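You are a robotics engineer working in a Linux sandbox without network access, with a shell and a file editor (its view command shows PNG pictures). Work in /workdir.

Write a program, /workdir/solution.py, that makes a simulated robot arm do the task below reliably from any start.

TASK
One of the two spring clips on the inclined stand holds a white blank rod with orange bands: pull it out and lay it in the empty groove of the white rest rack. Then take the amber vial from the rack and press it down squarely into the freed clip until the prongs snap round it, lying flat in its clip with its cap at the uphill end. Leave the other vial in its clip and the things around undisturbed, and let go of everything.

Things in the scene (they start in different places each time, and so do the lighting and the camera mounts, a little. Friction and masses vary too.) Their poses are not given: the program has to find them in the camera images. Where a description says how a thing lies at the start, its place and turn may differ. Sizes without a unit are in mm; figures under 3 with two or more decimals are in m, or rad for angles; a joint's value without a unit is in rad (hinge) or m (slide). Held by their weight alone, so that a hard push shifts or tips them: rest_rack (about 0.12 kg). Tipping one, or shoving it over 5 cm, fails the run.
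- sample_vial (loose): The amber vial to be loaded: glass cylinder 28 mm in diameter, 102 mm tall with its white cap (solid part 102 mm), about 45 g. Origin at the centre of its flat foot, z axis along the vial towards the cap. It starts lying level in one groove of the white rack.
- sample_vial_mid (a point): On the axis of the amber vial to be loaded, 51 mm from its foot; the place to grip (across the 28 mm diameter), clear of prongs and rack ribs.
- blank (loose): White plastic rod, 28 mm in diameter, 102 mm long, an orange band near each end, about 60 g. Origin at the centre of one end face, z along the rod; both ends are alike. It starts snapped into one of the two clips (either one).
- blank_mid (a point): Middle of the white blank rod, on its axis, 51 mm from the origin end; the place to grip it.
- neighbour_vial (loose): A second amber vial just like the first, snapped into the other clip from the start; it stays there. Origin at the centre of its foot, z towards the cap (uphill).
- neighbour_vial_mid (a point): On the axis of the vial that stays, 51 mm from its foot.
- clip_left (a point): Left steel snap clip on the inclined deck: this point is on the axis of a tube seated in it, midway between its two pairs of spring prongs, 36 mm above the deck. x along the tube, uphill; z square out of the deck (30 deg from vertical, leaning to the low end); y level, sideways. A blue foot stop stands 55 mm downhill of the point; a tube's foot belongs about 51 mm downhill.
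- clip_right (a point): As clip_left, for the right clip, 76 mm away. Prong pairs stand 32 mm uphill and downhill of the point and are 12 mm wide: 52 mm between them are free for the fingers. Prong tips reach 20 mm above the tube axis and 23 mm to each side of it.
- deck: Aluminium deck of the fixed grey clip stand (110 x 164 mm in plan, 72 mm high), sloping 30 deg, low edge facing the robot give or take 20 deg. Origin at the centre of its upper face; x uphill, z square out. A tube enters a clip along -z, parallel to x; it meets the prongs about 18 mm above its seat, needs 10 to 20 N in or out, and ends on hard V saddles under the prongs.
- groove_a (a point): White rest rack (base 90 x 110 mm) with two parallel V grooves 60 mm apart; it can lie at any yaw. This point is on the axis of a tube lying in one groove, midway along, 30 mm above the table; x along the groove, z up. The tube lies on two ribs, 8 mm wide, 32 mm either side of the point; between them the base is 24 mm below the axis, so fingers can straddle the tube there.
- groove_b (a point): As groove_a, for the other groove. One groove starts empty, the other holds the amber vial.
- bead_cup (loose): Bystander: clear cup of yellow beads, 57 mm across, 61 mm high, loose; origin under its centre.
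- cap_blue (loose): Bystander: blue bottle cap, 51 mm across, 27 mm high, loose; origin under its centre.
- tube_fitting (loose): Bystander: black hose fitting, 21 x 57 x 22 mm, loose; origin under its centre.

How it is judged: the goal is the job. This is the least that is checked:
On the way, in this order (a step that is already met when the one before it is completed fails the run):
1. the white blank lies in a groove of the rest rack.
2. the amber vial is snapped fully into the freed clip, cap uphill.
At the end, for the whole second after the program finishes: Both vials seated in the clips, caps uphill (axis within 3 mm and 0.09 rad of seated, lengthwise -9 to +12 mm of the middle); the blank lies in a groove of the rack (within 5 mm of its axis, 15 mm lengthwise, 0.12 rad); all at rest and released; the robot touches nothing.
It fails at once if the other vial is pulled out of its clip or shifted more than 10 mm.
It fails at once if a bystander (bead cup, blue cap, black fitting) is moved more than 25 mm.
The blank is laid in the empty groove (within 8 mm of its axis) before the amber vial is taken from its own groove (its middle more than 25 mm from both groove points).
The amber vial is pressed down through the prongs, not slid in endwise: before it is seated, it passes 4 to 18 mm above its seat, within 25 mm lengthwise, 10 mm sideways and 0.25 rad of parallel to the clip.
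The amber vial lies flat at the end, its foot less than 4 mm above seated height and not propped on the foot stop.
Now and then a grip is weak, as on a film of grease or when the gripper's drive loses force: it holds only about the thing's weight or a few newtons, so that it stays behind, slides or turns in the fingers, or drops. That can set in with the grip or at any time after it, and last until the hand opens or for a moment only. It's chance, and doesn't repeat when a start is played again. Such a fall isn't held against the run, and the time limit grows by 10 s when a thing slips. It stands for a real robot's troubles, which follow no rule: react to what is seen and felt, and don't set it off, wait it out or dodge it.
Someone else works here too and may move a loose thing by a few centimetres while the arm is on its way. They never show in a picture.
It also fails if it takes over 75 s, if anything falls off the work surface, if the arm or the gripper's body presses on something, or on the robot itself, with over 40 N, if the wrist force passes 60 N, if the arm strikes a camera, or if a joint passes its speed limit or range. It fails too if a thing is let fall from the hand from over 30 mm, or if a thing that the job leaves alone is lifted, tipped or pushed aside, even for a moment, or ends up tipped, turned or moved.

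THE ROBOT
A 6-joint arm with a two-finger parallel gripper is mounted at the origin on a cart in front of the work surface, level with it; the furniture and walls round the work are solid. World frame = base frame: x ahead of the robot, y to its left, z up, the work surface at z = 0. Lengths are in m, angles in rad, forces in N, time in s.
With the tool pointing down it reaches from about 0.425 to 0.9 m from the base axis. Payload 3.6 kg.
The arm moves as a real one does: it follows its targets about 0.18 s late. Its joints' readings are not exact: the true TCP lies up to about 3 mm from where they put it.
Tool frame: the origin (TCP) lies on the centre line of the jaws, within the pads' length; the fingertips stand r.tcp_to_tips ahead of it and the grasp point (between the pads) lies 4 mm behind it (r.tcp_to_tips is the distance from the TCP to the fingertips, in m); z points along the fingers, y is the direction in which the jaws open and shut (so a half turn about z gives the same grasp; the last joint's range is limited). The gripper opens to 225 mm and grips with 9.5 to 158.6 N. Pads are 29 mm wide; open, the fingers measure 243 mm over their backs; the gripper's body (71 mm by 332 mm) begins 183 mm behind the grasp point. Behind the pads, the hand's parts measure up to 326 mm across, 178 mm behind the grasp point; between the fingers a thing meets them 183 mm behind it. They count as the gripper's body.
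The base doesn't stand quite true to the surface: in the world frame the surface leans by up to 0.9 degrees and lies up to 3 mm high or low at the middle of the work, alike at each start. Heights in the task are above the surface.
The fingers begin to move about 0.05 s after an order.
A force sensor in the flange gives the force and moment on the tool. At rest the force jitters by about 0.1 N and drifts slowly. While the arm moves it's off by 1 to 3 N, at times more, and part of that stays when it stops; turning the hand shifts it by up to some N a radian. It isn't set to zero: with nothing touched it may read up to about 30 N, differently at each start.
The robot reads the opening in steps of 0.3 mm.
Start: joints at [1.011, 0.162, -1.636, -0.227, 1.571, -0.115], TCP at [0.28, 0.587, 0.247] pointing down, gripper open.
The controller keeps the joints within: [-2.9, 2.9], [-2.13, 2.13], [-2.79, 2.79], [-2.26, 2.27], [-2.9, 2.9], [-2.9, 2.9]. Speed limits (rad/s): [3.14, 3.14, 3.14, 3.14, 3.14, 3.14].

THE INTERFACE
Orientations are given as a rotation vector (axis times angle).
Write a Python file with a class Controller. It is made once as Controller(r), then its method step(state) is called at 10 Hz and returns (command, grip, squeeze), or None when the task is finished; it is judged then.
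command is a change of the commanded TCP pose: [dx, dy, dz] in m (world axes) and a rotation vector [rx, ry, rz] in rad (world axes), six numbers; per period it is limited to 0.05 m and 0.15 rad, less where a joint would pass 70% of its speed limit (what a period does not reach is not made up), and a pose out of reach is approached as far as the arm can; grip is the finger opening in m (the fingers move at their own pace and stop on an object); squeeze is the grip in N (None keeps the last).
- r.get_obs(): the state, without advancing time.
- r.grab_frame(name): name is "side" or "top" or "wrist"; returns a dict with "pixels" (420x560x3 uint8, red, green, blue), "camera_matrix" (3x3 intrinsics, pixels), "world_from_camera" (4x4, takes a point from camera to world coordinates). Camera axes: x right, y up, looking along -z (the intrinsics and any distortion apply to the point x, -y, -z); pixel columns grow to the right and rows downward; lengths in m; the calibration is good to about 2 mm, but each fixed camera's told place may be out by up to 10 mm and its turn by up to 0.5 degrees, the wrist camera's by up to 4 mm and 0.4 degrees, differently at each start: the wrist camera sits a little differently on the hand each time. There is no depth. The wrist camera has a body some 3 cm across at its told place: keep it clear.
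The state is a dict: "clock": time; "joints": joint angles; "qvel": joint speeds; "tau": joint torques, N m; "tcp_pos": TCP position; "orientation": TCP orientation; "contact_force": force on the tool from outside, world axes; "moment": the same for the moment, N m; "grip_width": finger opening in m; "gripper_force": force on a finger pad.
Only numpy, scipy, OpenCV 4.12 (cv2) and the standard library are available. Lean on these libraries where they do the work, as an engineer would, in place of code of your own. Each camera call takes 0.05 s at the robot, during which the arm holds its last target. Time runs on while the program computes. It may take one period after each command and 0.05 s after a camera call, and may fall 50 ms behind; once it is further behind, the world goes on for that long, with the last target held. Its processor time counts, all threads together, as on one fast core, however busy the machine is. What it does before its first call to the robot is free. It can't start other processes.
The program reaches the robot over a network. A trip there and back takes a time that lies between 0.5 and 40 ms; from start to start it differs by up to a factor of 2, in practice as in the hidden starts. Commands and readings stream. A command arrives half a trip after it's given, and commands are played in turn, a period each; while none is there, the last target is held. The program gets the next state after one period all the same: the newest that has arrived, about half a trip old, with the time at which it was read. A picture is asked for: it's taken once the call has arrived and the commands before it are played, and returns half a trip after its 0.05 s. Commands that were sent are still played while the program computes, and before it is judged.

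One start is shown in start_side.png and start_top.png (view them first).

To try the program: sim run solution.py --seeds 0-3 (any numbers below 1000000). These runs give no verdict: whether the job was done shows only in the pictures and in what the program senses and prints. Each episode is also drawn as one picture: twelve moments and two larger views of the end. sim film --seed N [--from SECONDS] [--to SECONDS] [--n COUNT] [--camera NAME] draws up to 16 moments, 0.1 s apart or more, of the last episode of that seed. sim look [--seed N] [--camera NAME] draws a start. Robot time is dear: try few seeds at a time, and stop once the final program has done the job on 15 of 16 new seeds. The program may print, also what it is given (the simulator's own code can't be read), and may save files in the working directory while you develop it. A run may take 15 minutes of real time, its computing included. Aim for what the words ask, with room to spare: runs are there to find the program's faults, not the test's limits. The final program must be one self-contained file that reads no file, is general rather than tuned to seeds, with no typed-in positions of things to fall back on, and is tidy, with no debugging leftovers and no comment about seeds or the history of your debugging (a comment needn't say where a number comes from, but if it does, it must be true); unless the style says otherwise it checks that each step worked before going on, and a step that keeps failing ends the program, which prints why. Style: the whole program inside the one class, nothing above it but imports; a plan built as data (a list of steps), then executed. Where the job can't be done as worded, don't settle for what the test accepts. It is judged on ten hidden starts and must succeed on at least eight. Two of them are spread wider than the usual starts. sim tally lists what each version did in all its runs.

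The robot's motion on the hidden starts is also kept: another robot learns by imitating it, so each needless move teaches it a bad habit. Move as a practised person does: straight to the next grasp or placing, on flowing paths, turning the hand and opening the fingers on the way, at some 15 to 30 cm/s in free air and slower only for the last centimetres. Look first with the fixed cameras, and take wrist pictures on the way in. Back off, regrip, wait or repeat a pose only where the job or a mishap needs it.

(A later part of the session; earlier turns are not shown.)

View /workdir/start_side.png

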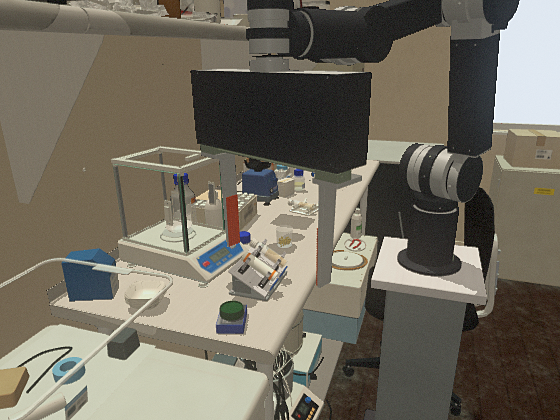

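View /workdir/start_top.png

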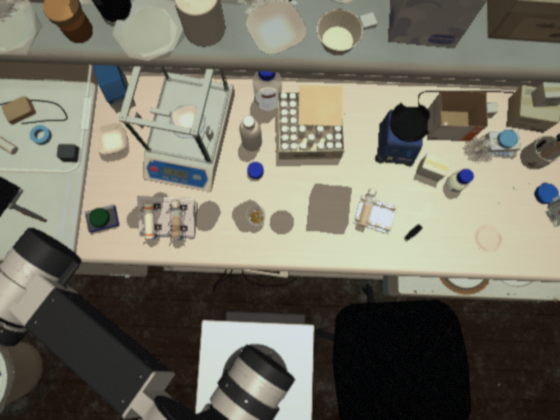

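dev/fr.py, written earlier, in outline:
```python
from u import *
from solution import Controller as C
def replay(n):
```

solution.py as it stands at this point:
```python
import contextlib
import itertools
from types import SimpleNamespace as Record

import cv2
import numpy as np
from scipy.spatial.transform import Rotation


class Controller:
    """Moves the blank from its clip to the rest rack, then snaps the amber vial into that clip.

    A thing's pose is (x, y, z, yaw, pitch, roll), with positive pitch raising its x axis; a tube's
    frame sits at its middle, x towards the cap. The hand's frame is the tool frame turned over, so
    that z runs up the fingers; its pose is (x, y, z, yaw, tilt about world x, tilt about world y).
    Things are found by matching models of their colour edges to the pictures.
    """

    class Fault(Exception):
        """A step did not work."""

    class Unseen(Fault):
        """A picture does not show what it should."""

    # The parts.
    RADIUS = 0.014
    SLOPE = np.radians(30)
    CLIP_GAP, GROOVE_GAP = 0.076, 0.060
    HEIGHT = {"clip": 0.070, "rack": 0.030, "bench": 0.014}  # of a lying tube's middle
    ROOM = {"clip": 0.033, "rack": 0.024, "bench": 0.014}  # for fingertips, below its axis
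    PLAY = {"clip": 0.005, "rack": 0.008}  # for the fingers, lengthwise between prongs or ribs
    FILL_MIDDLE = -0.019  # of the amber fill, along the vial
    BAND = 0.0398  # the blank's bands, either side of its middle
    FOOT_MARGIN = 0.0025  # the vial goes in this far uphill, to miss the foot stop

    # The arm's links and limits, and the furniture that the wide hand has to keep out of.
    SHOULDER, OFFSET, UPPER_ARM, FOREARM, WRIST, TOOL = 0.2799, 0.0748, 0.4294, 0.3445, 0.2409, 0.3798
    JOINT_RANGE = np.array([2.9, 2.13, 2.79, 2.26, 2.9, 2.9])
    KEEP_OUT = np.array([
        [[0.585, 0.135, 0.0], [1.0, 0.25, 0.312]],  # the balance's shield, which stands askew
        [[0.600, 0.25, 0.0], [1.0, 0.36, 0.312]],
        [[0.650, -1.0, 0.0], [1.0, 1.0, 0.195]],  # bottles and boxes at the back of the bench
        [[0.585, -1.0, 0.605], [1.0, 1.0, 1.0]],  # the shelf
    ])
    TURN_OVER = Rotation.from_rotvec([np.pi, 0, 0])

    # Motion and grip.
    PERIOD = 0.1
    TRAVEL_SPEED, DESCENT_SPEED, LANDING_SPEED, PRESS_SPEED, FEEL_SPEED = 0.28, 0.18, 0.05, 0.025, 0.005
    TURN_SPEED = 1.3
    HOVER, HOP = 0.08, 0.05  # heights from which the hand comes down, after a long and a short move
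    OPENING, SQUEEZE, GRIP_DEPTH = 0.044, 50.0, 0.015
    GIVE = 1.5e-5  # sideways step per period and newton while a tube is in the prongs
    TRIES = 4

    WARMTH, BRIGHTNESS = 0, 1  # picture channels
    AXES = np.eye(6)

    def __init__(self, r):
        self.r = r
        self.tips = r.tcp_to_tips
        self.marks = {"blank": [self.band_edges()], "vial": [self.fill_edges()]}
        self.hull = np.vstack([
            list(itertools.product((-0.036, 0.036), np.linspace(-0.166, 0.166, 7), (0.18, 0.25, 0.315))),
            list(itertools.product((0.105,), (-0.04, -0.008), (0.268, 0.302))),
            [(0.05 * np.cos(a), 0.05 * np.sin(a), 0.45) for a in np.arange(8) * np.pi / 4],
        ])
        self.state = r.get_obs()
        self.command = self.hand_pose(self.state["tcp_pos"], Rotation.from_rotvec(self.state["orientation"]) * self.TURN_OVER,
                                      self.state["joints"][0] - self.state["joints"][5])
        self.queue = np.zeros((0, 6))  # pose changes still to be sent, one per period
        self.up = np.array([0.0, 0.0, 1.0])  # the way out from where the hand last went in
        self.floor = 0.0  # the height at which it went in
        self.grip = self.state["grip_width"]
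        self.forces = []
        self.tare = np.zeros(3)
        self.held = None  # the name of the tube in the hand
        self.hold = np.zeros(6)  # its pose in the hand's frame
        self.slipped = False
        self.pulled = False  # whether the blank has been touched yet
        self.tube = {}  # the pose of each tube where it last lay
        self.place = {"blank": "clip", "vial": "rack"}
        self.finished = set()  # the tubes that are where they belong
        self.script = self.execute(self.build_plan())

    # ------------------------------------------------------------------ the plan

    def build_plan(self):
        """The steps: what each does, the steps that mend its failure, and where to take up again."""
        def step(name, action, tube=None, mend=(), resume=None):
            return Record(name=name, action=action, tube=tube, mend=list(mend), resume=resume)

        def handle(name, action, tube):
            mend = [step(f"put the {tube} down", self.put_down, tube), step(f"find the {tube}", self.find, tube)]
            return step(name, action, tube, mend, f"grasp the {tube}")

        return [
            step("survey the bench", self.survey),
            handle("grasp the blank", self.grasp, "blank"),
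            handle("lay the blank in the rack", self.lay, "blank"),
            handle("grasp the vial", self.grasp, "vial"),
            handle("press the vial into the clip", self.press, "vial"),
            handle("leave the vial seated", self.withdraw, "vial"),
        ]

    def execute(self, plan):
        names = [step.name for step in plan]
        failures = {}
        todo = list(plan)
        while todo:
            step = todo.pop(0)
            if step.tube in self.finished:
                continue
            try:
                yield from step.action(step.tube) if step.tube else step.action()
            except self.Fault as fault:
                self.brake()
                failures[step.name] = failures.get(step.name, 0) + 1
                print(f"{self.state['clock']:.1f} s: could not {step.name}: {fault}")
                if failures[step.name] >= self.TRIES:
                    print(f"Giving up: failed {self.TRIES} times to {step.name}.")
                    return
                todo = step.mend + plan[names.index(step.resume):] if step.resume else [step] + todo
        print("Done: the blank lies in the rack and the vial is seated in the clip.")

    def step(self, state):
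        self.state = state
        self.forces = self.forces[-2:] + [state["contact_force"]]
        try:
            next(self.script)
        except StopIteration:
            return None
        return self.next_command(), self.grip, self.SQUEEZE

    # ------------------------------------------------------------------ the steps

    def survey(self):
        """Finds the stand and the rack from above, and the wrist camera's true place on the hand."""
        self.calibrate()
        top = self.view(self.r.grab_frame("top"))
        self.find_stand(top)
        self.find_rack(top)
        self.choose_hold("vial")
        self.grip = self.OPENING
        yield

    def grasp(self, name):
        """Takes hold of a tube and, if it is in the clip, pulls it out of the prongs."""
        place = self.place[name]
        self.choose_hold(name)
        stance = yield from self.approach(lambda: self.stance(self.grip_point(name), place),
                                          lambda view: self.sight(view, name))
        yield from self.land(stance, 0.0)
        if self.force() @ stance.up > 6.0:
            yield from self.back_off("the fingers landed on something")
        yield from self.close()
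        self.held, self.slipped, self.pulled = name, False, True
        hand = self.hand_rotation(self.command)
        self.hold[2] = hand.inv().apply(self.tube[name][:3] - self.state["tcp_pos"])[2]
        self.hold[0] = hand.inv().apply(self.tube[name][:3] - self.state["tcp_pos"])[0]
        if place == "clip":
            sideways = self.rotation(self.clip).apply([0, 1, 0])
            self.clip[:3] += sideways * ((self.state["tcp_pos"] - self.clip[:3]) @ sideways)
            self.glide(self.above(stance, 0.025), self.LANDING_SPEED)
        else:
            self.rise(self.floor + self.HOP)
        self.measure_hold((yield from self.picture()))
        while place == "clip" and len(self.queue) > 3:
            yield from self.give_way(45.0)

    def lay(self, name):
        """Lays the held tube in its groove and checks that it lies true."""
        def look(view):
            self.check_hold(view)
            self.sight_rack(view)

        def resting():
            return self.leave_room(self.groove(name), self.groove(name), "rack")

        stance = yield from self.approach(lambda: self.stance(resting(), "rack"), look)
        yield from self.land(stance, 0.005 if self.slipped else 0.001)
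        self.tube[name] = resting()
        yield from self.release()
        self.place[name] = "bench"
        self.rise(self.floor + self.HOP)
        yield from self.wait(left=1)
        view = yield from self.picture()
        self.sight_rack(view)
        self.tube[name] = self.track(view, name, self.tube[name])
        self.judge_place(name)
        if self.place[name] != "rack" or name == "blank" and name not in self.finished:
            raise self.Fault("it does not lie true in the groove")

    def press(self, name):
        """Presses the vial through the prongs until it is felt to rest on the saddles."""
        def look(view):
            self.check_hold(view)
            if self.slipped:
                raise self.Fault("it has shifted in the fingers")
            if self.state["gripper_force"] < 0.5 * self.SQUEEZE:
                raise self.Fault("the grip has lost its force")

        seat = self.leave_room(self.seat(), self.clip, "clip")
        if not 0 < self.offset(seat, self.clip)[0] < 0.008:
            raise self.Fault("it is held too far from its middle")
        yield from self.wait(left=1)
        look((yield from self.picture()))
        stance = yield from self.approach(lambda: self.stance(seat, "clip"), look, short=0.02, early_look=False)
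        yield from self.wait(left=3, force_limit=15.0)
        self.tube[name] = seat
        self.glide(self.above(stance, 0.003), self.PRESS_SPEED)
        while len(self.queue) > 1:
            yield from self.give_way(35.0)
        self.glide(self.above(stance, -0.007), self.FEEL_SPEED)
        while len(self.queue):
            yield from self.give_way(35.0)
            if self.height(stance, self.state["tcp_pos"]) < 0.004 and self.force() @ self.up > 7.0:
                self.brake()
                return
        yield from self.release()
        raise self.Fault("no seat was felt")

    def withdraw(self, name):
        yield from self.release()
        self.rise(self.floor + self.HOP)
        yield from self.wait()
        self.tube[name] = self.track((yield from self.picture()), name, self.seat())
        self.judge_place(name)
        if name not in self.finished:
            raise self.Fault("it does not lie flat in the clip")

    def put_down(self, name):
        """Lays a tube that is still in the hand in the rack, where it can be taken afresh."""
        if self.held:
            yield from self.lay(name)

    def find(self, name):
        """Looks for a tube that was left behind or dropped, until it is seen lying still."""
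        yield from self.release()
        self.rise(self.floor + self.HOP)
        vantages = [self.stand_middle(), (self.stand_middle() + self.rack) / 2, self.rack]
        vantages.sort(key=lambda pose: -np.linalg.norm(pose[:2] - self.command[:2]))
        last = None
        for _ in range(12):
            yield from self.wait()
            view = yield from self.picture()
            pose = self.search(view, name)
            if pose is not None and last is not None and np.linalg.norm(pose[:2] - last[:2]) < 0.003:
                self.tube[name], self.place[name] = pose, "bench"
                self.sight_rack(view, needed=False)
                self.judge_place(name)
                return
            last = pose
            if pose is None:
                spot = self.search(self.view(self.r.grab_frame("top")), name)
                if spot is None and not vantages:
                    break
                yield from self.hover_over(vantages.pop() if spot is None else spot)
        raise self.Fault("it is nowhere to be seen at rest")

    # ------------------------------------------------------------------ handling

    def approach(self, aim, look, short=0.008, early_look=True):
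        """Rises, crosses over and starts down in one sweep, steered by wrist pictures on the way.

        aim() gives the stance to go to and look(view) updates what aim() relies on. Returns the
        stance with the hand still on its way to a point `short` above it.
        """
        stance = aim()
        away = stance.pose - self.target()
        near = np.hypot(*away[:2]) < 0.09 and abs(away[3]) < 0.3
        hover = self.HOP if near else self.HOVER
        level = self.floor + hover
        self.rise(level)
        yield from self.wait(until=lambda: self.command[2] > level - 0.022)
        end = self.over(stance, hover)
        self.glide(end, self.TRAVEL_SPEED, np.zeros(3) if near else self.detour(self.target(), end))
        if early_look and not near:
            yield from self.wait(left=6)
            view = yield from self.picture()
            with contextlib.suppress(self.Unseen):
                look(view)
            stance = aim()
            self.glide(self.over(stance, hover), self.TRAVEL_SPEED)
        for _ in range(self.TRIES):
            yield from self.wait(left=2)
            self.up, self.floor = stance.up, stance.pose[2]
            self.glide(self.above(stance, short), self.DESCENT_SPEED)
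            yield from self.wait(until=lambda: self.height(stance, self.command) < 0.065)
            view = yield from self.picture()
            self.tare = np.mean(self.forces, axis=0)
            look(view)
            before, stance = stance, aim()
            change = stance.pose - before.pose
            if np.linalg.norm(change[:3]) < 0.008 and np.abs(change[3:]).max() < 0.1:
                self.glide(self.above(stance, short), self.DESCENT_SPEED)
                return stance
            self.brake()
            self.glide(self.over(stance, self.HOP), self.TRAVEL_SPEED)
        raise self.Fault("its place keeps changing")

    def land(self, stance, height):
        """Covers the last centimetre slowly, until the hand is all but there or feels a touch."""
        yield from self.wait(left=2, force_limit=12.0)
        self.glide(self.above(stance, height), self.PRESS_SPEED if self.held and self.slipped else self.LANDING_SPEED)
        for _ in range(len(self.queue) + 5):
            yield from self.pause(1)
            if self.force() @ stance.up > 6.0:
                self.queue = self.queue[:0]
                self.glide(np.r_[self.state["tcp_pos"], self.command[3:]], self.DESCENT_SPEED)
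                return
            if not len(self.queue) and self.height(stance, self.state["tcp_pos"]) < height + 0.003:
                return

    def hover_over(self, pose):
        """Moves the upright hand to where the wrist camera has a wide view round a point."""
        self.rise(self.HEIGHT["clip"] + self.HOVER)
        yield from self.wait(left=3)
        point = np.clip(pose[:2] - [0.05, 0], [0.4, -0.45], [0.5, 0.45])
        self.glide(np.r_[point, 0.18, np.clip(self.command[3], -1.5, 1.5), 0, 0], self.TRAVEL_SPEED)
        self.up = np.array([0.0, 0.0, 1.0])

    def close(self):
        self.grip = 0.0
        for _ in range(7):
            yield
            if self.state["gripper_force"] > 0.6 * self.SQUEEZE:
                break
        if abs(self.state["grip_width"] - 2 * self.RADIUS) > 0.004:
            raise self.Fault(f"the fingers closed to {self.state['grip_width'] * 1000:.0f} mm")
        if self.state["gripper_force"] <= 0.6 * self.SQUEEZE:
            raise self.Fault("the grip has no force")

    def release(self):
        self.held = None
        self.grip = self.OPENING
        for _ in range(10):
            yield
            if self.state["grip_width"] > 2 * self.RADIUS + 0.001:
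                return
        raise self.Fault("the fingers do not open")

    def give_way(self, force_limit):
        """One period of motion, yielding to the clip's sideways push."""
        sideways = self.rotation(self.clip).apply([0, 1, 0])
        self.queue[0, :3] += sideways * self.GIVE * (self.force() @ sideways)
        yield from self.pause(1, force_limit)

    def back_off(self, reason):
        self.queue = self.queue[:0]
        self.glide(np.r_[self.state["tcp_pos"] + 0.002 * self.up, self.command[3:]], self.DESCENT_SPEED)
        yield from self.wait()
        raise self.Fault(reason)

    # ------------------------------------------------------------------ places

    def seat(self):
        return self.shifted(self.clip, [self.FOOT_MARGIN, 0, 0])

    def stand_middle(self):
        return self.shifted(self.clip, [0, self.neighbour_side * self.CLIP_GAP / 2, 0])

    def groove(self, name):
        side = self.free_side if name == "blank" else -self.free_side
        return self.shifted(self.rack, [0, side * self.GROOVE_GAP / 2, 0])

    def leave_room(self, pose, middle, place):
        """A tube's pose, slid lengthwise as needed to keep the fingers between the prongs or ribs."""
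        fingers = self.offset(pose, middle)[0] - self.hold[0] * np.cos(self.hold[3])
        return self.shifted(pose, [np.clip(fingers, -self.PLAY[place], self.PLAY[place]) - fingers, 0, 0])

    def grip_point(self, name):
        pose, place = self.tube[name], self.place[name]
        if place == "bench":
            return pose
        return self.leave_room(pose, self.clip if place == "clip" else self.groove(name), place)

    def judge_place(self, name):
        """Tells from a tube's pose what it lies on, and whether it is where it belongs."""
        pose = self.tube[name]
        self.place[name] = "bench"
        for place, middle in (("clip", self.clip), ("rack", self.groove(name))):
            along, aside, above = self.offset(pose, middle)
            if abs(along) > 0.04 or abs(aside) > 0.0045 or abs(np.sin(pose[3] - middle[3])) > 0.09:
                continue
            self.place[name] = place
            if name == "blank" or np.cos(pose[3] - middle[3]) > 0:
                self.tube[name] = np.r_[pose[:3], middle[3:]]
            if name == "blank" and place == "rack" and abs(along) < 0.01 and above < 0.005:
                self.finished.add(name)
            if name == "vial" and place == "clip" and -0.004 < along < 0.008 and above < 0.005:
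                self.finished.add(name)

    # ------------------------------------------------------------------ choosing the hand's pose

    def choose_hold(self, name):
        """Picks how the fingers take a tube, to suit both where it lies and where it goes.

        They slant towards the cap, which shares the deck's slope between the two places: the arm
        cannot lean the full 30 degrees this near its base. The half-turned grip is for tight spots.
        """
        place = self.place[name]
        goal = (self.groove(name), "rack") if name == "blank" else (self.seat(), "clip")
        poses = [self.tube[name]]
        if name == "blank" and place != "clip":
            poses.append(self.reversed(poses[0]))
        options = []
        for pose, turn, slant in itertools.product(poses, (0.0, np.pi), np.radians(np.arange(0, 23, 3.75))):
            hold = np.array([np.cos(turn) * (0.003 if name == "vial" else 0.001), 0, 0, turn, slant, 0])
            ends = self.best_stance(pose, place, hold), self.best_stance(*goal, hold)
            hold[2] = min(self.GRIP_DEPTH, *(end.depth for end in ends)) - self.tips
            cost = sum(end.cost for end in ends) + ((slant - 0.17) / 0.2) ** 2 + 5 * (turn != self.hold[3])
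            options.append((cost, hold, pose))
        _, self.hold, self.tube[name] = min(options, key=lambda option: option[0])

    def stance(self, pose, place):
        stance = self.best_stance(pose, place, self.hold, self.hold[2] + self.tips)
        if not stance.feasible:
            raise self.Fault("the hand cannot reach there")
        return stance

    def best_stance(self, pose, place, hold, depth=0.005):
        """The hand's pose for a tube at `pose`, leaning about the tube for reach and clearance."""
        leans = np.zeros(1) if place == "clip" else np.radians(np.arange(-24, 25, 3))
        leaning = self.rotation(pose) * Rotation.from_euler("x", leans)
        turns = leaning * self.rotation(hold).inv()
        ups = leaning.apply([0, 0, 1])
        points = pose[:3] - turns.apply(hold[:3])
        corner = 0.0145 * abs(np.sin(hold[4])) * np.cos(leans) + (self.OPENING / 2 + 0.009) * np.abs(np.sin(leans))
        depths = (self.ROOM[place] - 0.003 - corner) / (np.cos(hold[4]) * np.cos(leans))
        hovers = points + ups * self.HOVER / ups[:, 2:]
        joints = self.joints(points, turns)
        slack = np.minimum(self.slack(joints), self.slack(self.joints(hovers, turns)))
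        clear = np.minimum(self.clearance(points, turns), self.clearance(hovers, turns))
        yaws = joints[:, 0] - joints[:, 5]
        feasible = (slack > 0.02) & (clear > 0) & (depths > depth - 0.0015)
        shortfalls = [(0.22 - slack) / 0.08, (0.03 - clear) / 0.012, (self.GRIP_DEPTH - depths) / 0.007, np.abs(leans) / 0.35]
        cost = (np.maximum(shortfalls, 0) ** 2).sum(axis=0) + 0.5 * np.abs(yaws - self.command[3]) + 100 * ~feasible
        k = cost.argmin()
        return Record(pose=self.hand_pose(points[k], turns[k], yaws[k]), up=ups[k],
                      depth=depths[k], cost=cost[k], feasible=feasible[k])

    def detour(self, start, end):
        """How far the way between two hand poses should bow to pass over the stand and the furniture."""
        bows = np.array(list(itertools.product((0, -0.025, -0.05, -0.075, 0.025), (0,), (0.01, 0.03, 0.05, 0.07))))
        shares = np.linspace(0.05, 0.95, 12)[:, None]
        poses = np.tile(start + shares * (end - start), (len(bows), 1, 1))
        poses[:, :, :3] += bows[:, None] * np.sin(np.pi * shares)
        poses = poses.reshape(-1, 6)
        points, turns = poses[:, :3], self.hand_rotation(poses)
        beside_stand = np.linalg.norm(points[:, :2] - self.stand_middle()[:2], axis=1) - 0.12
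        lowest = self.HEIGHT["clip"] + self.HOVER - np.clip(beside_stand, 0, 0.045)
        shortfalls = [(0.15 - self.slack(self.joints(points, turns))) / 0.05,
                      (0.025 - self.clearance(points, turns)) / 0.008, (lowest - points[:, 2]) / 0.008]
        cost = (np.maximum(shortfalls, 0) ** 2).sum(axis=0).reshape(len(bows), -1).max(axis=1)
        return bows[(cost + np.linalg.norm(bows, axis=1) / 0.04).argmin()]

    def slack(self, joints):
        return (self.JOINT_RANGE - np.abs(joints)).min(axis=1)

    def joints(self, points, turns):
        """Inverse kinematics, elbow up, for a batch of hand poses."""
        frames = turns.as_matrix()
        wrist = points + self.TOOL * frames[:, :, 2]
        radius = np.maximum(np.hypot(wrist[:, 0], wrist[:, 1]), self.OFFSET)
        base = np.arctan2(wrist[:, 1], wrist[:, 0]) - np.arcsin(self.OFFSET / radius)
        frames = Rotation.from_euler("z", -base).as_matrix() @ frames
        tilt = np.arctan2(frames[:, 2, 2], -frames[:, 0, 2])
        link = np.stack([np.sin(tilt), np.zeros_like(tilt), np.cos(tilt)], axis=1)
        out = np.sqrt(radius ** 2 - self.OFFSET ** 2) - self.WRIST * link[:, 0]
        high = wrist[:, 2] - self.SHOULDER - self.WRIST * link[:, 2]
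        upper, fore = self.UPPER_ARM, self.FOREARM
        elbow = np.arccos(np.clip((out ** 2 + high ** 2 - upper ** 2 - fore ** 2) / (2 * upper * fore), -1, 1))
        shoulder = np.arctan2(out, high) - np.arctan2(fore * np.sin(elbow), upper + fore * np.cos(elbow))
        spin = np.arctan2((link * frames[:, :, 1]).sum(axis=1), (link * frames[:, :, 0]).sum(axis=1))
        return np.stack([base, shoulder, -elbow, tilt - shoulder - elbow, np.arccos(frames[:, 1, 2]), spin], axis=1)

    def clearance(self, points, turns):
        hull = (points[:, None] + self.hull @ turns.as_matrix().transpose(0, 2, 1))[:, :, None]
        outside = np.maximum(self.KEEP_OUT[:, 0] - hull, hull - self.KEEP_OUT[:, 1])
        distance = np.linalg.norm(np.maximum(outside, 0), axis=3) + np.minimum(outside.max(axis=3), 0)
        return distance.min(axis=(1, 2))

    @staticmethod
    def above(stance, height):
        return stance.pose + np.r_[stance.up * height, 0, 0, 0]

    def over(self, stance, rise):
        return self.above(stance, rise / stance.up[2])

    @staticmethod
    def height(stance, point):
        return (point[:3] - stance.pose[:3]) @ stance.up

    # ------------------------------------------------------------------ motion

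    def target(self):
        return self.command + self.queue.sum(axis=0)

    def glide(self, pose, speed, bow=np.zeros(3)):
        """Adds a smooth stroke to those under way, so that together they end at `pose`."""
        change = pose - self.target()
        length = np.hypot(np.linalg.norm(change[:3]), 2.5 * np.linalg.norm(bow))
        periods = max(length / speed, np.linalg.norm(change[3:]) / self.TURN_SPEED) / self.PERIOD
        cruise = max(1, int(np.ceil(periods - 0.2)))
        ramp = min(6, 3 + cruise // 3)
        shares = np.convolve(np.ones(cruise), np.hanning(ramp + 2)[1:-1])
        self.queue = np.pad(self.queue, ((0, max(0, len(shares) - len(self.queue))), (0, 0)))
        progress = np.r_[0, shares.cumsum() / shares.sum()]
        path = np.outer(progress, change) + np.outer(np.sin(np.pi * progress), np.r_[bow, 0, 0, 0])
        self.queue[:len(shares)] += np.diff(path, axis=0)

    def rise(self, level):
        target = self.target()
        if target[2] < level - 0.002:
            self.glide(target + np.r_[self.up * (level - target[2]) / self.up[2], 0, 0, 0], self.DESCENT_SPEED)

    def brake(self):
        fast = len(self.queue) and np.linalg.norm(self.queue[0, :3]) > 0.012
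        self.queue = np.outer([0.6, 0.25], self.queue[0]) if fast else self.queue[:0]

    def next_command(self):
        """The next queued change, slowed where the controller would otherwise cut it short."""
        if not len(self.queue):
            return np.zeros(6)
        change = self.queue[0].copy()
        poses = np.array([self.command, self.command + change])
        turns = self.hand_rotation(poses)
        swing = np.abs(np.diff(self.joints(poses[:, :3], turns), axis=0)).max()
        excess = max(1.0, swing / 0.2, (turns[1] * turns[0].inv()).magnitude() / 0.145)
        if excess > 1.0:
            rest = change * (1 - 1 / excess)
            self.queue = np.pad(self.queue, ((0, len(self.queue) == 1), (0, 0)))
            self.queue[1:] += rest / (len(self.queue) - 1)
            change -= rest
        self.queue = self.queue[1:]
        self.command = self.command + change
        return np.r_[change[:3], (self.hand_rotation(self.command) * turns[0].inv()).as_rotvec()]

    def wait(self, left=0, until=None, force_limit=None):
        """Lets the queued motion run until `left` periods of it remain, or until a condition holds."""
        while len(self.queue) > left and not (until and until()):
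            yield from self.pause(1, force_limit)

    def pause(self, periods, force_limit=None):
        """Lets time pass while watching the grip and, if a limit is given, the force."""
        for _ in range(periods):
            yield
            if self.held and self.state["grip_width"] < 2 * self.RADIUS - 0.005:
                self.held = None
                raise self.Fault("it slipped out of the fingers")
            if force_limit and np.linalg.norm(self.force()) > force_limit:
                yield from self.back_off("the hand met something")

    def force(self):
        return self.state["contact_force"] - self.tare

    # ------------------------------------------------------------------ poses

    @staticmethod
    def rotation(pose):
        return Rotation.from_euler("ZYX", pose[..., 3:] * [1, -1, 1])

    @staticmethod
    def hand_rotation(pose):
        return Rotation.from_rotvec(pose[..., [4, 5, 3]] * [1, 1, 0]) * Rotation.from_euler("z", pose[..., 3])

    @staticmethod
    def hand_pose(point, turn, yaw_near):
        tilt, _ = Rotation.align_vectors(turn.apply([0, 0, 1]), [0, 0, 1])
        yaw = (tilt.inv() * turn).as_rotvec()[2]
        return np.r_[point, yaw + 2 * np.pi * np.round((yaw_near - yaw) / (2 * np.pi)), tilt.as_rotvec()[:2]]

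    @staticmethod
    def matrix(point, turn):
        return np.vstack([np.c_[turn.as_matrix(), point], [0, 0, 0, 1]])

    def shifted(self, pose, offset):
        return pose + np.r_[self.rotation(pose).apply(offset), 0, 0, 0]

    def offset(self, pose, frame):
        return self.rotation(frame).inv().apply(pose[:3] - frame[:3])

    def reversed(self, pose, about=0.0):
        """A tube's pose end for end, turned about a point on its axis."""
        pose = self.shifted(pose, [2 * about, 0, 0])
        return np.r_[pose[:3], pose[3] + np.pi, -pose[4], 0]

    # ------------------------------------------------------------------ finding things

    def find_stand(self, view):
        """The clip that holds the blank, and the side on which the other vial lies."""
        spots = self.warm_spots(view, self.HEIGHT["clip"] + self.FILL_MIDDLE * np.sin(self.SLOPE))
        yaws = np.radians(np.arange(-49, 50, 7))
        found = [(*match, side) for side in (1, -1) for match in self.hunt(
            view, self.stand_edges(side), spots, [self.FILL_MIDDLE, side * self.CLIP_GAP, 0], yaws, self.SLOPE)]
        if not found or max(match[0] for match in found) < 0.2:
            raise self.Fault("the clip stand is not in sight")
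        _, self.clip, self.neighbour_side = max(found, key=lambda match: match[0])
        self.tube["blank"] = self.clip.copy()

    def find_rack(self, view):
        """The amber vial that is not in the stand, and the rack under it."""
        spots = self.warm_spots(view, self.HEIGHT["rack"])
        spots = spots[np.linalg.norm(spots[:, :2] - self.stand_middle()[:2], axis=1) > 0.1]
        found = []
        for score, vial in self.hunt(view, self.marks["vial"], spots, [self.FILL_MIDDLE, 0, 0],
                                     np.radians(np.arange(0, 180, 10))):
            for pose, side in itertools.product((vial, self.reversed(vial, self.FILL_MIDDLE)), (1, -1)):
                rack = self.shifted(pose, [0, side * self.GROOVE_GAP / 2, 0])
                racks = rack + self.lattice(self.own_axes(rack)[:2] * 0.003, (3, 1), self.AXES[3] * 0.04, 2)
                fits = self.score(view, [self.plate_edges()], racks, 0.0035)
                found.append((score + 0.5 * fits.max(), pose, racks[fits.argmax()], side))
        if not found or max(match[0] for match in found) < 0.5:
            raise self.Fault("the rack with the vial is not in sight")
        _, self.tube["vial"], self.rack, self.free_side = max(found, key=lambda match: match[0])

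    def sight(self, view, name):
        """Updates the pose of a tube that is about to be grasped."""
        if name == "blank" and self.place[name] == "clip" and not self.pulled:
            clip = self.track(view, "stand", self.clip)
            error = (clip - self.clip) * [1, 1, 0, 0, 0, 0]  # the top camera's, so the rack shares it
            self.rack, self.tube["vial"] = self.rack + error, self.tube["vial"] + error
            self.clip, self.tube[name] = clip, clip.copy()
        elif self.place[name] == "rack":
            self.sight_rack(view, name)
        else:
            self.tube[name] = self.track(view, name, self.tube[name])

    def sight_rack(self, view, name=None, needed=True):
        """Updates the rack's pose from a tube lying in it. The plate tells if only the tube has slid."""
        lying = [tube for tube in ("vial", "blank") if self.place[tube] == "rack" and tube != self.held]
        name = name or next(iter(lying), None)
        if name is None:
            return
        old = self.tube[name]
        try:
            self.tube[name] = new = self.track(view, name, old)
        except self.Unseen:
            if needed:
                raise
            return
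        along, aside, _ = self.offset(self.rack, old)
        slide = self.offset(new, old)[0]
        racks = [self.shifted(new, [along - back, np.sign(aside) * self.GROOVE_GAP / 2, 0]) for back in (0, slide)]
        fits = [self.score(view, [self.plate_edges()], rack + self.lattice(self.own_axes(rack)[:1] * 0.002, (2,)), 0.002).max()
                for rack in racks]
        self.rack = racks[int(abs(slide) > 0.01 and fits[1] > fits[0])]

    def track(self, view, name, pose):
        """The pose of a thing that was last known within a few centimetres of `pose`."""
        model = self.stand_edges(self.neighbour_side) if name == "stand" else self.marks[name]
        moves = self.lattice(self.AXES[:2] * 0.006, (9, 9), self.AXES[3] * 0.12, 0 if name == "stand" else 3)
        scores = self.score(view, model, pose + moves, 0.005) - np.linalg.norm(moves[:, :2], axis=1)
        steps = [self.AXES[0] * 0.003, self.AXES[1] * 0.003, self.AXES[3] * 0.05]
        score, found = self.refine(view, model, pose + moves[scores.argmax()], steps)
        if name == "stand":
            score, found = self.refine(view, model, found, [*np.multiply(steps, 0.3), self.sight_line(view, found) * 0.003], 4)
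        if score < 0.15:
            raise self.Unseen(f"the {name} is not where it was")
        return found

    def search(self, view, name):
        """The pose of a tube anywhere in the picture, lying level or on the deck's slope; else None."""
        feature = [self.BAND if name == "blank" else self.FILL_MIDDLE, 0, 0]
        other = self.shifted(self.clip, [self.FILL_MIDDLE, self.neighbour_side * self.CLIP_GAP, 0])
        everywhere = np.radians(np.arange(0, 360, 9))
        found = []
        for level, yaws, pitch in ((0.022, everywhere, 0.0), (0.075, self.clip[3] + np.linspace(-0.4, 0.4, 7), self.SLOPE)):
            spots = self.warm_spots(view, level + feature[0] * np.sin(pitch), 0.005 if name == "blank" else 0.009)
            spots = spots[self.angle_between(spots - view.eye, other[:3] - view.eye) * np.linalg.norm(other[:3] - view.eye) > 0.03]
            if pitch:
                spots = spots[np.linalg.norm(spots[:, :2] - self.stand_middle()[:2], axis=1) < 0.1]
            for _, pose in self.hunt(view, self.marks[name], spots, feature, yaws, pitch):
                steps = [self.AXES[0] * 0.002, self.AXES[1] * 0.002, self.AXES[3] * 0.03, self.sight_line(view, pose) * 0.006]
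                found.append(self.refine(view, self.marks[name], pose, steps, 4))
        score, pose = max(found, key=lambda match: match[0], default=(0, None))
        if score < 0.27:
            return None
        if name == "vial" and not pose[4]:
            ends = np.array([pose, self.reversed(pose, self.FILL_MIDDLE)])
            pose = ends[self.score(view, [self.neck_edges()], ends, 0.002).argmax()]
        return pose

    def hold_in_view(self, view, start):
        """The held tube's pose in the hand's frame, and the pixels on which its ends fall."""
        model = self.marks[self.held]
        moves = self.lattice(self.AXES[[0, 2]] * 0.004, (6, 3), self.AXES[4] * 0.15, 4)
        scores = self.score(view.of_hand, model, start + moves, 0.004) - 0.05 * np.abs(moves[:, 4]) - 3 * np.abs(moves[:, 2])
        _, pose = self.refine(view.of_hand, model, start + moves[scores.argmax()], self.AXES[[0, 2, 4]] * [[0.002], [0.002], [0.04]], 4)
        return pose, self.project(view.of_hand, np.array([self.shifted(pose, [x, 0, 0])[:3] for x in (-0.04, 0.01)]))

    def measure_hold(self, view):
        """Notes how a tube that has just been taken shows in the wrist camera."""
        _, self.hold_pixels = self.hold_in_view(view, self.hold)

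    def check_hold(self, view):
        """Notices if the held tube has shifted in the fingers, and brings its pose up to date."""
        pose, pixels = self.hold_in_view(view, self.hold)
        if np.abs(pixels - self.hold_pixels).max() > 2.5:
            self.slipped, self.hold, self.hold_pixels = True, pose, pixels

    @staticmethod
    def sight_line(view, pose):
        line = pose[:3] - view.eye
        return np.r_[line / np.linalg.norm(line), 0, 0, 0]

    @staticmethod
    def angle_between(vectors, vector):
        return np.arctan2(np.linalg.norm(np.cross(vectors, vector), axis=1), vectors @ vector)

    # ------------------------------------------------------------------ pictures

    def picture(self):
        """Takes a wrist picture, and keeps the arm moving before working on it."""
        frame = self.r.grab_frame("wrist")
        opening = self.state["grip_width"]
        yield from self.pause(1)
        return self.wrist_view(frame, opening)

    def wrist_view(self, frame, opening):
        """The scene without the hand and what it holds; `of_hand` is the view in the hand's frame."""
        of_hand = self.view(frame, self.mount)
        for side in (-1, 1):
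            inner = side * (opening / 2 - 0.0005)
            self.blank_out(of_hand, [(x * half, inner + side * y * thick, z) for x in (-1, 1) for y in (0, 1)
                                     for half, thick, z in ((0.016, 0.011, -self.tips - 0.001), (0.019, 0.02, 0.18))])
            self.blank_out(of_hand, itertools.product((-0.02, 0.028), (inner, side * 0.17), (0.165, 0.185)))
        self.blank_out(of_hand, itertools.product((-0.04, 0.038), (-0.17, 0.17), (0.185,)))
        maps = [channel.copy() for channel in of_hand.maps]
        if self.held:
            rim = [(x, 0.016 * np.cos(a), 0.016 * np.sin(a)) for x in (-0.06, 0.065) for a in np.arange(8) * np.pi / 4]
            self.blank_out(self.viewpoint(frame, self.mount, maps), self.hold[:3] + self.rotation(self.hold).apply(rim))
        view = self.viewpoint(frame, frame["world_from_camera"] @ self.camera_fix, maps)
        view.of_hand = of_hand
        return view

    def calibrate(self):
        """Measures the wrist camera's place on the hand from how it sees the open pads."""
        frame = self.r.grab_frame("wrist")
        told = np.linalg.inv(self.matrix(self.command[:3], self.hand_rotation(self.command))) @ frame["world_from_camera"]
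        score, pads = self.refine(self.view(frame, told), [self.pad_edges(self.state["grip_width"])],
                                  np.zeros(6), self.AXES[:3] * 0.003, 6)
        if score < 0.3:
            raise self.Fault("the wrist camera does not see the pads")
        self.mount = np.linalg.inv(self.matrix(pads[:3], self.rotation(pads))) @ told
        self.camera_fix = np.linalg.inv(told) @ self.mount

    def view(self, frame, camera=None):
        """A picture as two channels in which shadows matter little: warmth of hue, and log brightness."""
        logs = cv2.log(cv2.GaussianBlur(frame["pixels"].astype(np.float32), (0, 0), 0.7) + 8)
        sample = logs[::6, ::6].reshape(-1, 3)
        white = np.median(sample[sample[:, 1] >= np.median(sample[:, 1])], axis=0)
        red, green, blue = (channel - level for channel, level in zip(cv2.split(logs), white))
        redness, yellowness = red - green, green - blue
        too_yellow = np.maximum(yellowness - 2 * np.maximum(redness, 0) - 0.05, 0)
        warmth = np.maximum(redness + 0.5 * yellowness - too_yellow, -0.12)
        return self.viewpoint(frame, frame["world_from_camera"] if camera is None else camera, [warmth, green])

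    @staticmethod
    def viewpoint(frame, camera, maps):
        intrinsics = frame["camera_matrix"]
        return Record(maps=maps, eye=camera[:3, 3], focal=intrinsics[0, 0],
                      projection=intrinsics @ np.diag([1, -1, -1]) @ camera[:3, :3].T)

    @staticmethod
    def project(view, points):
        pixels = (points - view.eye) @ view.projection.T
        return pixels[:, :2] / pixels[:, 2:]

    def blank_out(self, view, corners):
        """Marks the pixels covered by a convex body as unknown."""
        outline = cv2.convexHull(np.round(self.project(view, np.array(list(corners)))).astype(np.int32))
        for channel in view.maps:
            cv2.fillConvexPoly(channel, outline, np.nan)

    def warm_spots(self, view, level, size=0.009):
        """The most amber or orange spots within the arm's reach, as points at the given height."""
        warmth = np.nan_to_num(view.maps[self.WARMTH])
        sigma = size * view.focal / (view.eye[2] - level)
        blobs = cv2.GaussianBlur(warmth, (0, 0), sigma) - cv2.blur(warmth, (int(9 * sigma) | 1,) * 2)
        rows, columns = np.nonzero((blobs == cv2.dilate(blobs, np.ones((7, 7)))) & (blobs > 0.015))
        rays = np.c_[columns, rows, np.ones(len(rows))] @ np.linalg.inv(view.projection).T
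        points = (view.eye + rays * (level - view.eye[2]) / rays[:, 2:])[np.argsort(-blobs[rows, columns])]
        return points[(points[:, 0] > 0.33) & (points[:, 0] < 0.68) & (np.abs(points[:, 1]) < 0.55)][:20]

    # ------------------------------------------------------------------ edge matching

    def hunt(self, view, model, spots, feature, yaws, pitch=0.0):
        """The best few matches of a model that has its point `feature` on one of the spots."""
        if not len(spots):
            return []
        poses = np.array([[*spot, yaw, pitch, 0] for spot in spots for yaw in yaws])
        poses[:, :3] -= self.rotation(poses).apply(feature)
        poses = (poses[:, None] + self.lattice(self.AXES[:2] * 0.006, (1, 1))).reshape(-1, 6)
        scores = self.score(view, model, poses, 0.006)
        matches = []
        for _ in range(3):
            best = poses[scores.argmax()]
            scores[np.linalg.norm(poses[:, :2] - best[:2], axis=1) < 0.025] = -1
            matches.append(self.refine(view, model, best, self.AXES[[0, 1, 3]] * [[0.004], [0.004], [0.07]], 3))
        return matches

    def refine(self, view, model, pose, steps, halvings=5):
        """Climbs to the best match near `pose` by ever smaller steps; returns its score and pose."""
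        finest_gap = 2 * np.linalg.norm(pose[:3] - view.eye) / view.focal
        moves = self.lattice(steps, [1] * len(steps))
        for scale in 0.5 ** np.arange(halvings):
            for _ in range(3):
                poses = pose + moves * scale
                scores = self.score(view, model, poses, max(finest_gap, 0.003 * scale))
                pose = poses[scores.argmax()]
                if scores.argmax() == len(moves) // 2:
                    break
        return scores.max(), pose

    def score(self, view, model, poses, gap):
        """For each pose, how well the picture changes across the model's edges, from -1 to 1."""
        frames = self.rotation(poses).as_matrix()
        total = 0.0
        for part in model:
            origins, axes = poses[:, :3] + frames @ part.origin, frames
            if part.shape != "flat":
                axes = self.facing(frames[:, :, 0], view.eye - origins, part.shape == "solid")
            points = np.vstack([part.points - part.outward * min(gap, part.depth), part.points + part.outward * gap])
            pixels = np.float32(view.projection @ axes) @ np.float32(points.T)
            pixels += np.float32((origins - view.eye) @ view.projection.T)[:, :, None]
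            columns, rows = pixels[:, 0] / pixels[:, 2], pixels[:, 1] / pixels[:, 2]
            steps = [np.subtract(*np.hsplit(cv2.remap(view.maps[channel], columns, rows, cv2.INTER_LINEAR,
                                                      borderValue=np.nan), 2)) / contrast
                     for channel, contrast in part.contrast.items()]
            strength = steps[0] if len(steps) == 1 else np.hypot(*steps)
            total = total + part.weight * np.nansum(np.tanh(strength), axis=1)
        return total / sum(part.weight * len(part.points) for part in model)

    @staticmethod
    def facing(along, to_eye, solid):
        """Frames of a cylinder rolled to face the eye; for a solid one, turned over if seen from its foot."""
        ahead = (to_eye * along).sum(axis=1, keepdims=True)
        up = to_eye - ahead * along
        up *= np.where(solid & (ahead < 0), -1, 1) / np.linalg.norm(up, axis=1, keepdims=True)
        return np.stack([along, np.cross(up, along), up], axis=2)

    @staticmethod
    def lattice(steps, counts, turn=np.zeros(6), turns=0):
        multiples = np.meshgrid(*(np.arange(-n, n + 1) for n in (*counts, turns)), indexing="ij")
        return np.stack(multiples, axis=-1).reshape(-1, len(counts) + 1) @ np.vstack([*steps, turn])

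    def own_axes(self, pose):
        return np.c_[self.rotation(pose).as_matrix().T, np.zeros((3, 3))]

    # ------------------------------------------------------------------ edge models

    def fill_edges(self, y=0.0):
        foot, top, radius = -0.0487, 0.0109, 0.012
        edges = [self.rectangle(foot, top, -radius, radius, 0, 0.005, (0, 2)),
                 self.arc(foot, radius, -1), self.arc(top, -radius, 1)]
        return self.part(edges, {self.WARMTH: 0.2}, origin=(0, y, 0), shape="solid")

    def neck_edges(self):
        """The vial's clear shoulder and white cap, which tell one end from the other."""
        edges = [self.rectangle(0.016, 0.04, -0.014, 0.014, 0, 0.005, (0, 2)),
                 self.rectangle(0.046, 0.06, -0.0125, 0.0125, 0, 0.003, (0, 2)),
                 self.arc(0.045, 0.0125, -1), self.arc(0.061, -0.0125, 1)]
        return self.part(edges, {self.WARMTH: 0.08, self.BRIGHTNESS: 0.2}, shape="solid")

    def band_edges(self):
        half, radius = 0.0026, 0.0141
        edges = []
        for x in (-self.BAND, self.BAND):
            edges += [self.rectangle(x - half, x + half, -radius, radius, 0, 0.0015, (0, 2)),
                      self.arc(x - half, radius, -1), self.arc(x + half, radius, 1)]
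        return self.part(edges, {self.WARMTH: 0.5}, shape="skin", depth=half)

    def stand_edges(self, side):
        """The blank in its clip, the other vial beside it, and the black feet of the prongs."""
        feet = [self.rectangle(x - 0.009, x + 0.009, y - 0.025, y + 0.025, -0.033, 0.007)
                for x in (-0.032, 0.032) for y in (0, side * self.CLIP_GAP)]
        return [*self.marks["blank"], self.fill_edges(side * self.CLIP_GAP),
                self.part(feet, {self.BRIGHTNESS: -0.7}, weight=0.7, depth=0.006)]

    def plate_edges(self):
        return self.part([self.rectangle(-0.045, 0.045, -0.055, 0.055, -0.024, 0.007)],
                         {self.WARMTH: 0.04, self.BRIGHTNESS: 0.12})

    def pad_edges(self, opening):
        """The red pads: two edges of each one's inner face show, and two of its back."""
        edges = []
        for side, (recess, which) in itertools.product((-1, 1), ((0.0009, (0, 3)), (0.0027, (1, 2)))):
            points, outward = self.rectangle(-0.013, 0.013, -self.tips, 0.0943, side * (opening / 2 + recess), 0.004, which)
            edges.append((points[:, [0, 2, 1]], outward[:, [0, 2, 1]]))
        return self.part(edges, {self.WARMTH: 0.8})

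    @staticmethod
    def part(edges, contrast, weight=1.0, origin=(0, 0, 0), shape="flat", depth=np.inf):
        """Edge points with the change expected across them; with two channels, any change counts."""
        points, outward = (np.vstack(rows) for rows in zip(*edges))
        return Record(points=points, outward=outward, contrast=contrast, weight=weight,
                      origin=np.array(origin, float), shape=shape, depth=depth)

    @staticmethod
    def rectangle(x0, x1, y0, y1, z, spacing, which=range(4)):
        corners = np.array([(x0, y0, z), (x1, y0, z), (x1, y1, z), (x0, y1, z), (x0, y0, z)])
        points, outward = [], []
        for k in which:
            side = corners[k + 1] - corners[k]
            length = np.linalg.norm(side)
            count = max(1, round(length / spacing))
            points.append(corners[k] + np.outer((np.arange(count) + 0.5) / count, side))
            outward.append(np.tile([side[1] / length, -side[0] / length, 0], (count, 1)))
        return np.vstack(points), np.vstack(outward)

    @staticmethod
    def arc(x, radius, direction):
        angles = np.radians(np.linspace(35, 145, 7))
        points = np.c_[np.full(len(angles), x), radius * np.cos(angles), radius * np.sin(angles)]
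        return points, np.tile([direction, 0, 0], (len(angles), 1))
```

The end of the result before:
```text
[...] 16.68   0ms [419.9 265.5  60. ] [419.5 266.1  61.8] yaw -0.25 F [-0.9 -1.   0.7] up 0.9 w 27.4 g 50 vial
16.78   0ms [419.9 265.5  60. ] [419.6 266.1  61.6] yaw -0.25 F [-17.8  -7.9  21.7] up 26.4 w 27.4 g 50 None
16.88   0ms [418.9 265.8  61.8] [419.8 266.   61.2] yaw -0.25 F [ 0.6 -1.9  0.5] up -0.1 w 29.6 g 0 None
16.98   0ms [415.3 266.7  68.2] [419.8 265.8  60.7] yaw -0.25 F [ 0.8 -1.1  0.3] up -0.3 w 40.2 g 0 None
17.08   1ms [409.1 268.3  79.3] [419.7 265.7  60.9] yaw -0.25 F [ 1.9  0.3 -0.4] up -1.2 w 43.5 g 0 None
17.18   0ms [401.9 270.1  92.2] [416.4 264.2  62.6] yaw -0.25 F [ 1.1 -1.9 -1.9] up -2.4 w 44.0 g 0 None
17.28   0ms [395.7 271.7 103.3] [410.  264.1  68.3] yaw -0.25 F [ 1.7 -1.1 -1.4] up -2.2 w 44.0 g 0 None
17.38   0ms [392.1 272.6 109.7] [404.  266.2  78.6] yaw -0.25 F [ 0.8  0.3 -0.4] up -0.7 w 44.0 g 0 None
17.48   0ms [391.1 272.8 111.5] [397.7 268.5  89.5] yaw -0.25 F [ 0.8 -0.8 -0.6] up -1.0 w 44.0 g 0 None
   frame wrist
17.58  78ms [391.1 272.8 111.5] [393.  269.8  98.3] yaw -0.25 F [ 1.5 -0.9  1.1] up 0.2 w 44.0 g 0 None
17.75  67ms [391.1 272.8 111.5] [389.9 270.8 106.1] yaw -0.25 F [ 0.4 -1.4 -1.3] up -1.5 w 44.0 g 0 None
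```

```bash
cd /workdir/dev; cat > t_z.py <<'E'
from fr import *
from scipy.optimize import minimize
cv2.setNumThreads(1)
for n in sys.argv[1:]:
    c,fs=replay(n);a=fs[0][1];c.mount=a['mount'];c.camera_fix=a['camera_fix'];print('seed',n,'fix',(c.mount[:3,3]*1e3).round(1),(c.camera_fix[:3,3]*1e3).round(1))
    V=[]
    for f,a,b in fs:
        c.held=a['held'];c.hold=a['hold'];V.append(c.wrist_view(f,a['state']['grip_width']))
    I=c.AXES
    def one(i,m,p): 
        s,q=c.refine(V[i],m,p,[I[0]*.001,I[1]*.001,I[3]*.015,c.sight_line(V[i],p)*.004],5);return '%.1f(%.2f)'%(q[2]*1e3,s)
    def multi(ids,m,p):
        r=minimize(lambda x:-sum(c.score(V[i],m,(p+np.r_[x[:3]/1e3,x[3]/100,0,0])[None],.0017)[0] for i in ids),np.zeros(4),method='Nelder-Mead',options=dict(initial_simplex=np.vstack([np.zeros(4),np.eye(4)*2]),xatol=.02,fatol=1e-5))
        return (p[:3]*1e3+r.x[:3]).round(1)
    b=fs[1][2];m=c.stand_edges(b['neighbour_side']);p=b['clip']
    print(' stand',[one(i,m,p) for i in (0,1,2)],multi((0,1),m,p),multi((0,1,2),m,p))
    p=fs[6][2]['tube']['vial'];m=c.marks['vial']
    print(' vial',[one(i,m,p) for i in (3,4,5,6,7)],multi((3,4),m,p),multi((3,4,5,6),m,p),multi((3,4,5,6,7),m,p))
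    p=fs[5][2]['tube']['blank'];m=c.marks['blank'];print(' blank',[one(i,m,p) for i in (5,6,7)],multi((5,6,7),m,p))
    for i in (2,3,4,7,8,9):
        c.held=fs[i][1]['held'];h=fs[i][1]['hold'];q,px=c.hold_in_view(V[i],h);print('  hold',c.held,(h[[0,2,4]]*1e3).round(1),(q[[0,2,4]]*1e3).round(1),px.ravel().round(1))
E
python3 t_z.py 1 2 3
```

```text
seed 1 fix [ 91.1 -25.5 284. ] [ 1.1  2.8 -0.2]
 stand ['75.0(0.43)', '74.1(0.46)', '70.8(0.20)'] [ 545.  -248.3   74.1] [ 545.1 -248.4   73.7]
 vial ['27.1(0.51)', '26.0(0.43)', '22.9(0.29)', '29.3(0.28)', '50.9(0.00)'] [431.4 255.   28.3] [431.4 255.8  26.9] [431.4 255.8  26.9]
 blank ['24.4(0.70)', '25.0(0.70)', '24.6(0.69)'] [402.4 204.4  24.1]
  hold blank [  0.5   5.9 196.3] [  1.5   8.9 196.3] [243.3 292.5 241.  235.7]
  hold blank [  0.5   5.9 196.3] [  2.   10.4 201.3] [243.2 292.6 240.8 235.7]
  hold blank [  0.5   5.9 196.3] [  2.   10.4 201.3] [243.2 292.6 240.8 235.7]
  hold vial [  3.4   6.2 130.9] [ 4.2  2.7 75.9] [243.4 289.4 241.8 229.3]
  hold vial [  3.4   6.2 130.9] [ 4.2  2.7 75.9] [243.4 289.4 241.8 229.3]
  hold vial [  3.4   6.2 130.9] [  4.4   4.2 100.9] [243.4 289.2 241.6 229.6]
seed 2 fix [ 92.  -22.4 285.6] [-2.   3.3  1.5]
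 stand ['67.5(0.51)', '64.8(0.45)', '64.8(0.20)'] [419.3 265.3  68.8] [419.2 265.3  68.6]
 vial ['30.4(0.52)', '33.5(0.47)', '27.9(0.26)', '32.6(0.28)', '41.8(0.00)'] [ 551.7 -234.8   34.4] [ 552.  -234.9   34.1] [ 552.  -234.9   34.1]
 blank ['31.3(0.69)', '30.7(0.71)', '31.5(0.69)'] [ 536.6 -177.7   29.7]
  hold blank [  0.5   6.1 261.8] [ -0.5   5.1 256.8] [248.  291.1 245.8 237.8]
  hold blank [  0.5   6.1 261.8] [ -0.5   5.3 251.8] [248.  291.4 245.8 237.8]
  hold blank [  0.5   6.1 261.8] [ -1.    4.3 241.8] [248.1 291.8 245.9 238. ]
  hold vial [  3.7   6.3 261.8] [  3.4   0.5 126.8] [247.9 287.9 246.3 230.2]
  hold vial [  3.7   6.3 261.8] [  3.4   0.5 126.8] [247.9 287.9 246.3 230.2]
  hold vial [  3.7   6.3 261.8] [  3.4   0.5 126.8] [247.9 287.9 246.3 230.2]
seed 3 fix [ 89.2 -23.1 283.4] [-1.3  1.1 -1.3]
 stand ['74.6(0.48)', '73.9(0.50)', '76.9(0.25)'] [471.5 -94.   73.1] [471.4 -94.   73.9]
 vial ['48.5(0.00)', '24.1(0.39)', '25.5(0.19)', '22.4(0.21)', '48.7(0.00)'] [415.9 220.8  29.5] [415.5 220.6  29.9] [415.5 220.6  29.9]
 blank ['24.1(0.64)', '24.4(0.66)', '24.0(0.65)'] [363.9 252.2  24.2]
  hold blank [  0.7  -2.7 327.2] [  0.7  -3.2 322.2] [247.8 281.4 245.4 230.9]
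  hold blank [  0.7  -2.7 327.2] [ -0.6 -10.4 362.2] [248.6 278.1 246.1 230.2]
  hold blank [ -0.6 -10.4 362.2] [  0.2  -8.7 367.2] [248.4 277.9 245.9 229.9]
  hold vial [  3.7   0.7 327.2] [  3.7  -2.6 337.2] [247.8 277.7 245.2 227.3]
  hold vial [  3.7   0.7 327.2] [  3.7  -2.3 342.2] [247.8 277.6 245.2 227.4]
  hold vial [  3.7   0.7 327.2] [  2.7  -8.8 237.2] [248.  279.  245.9 225.7]
```

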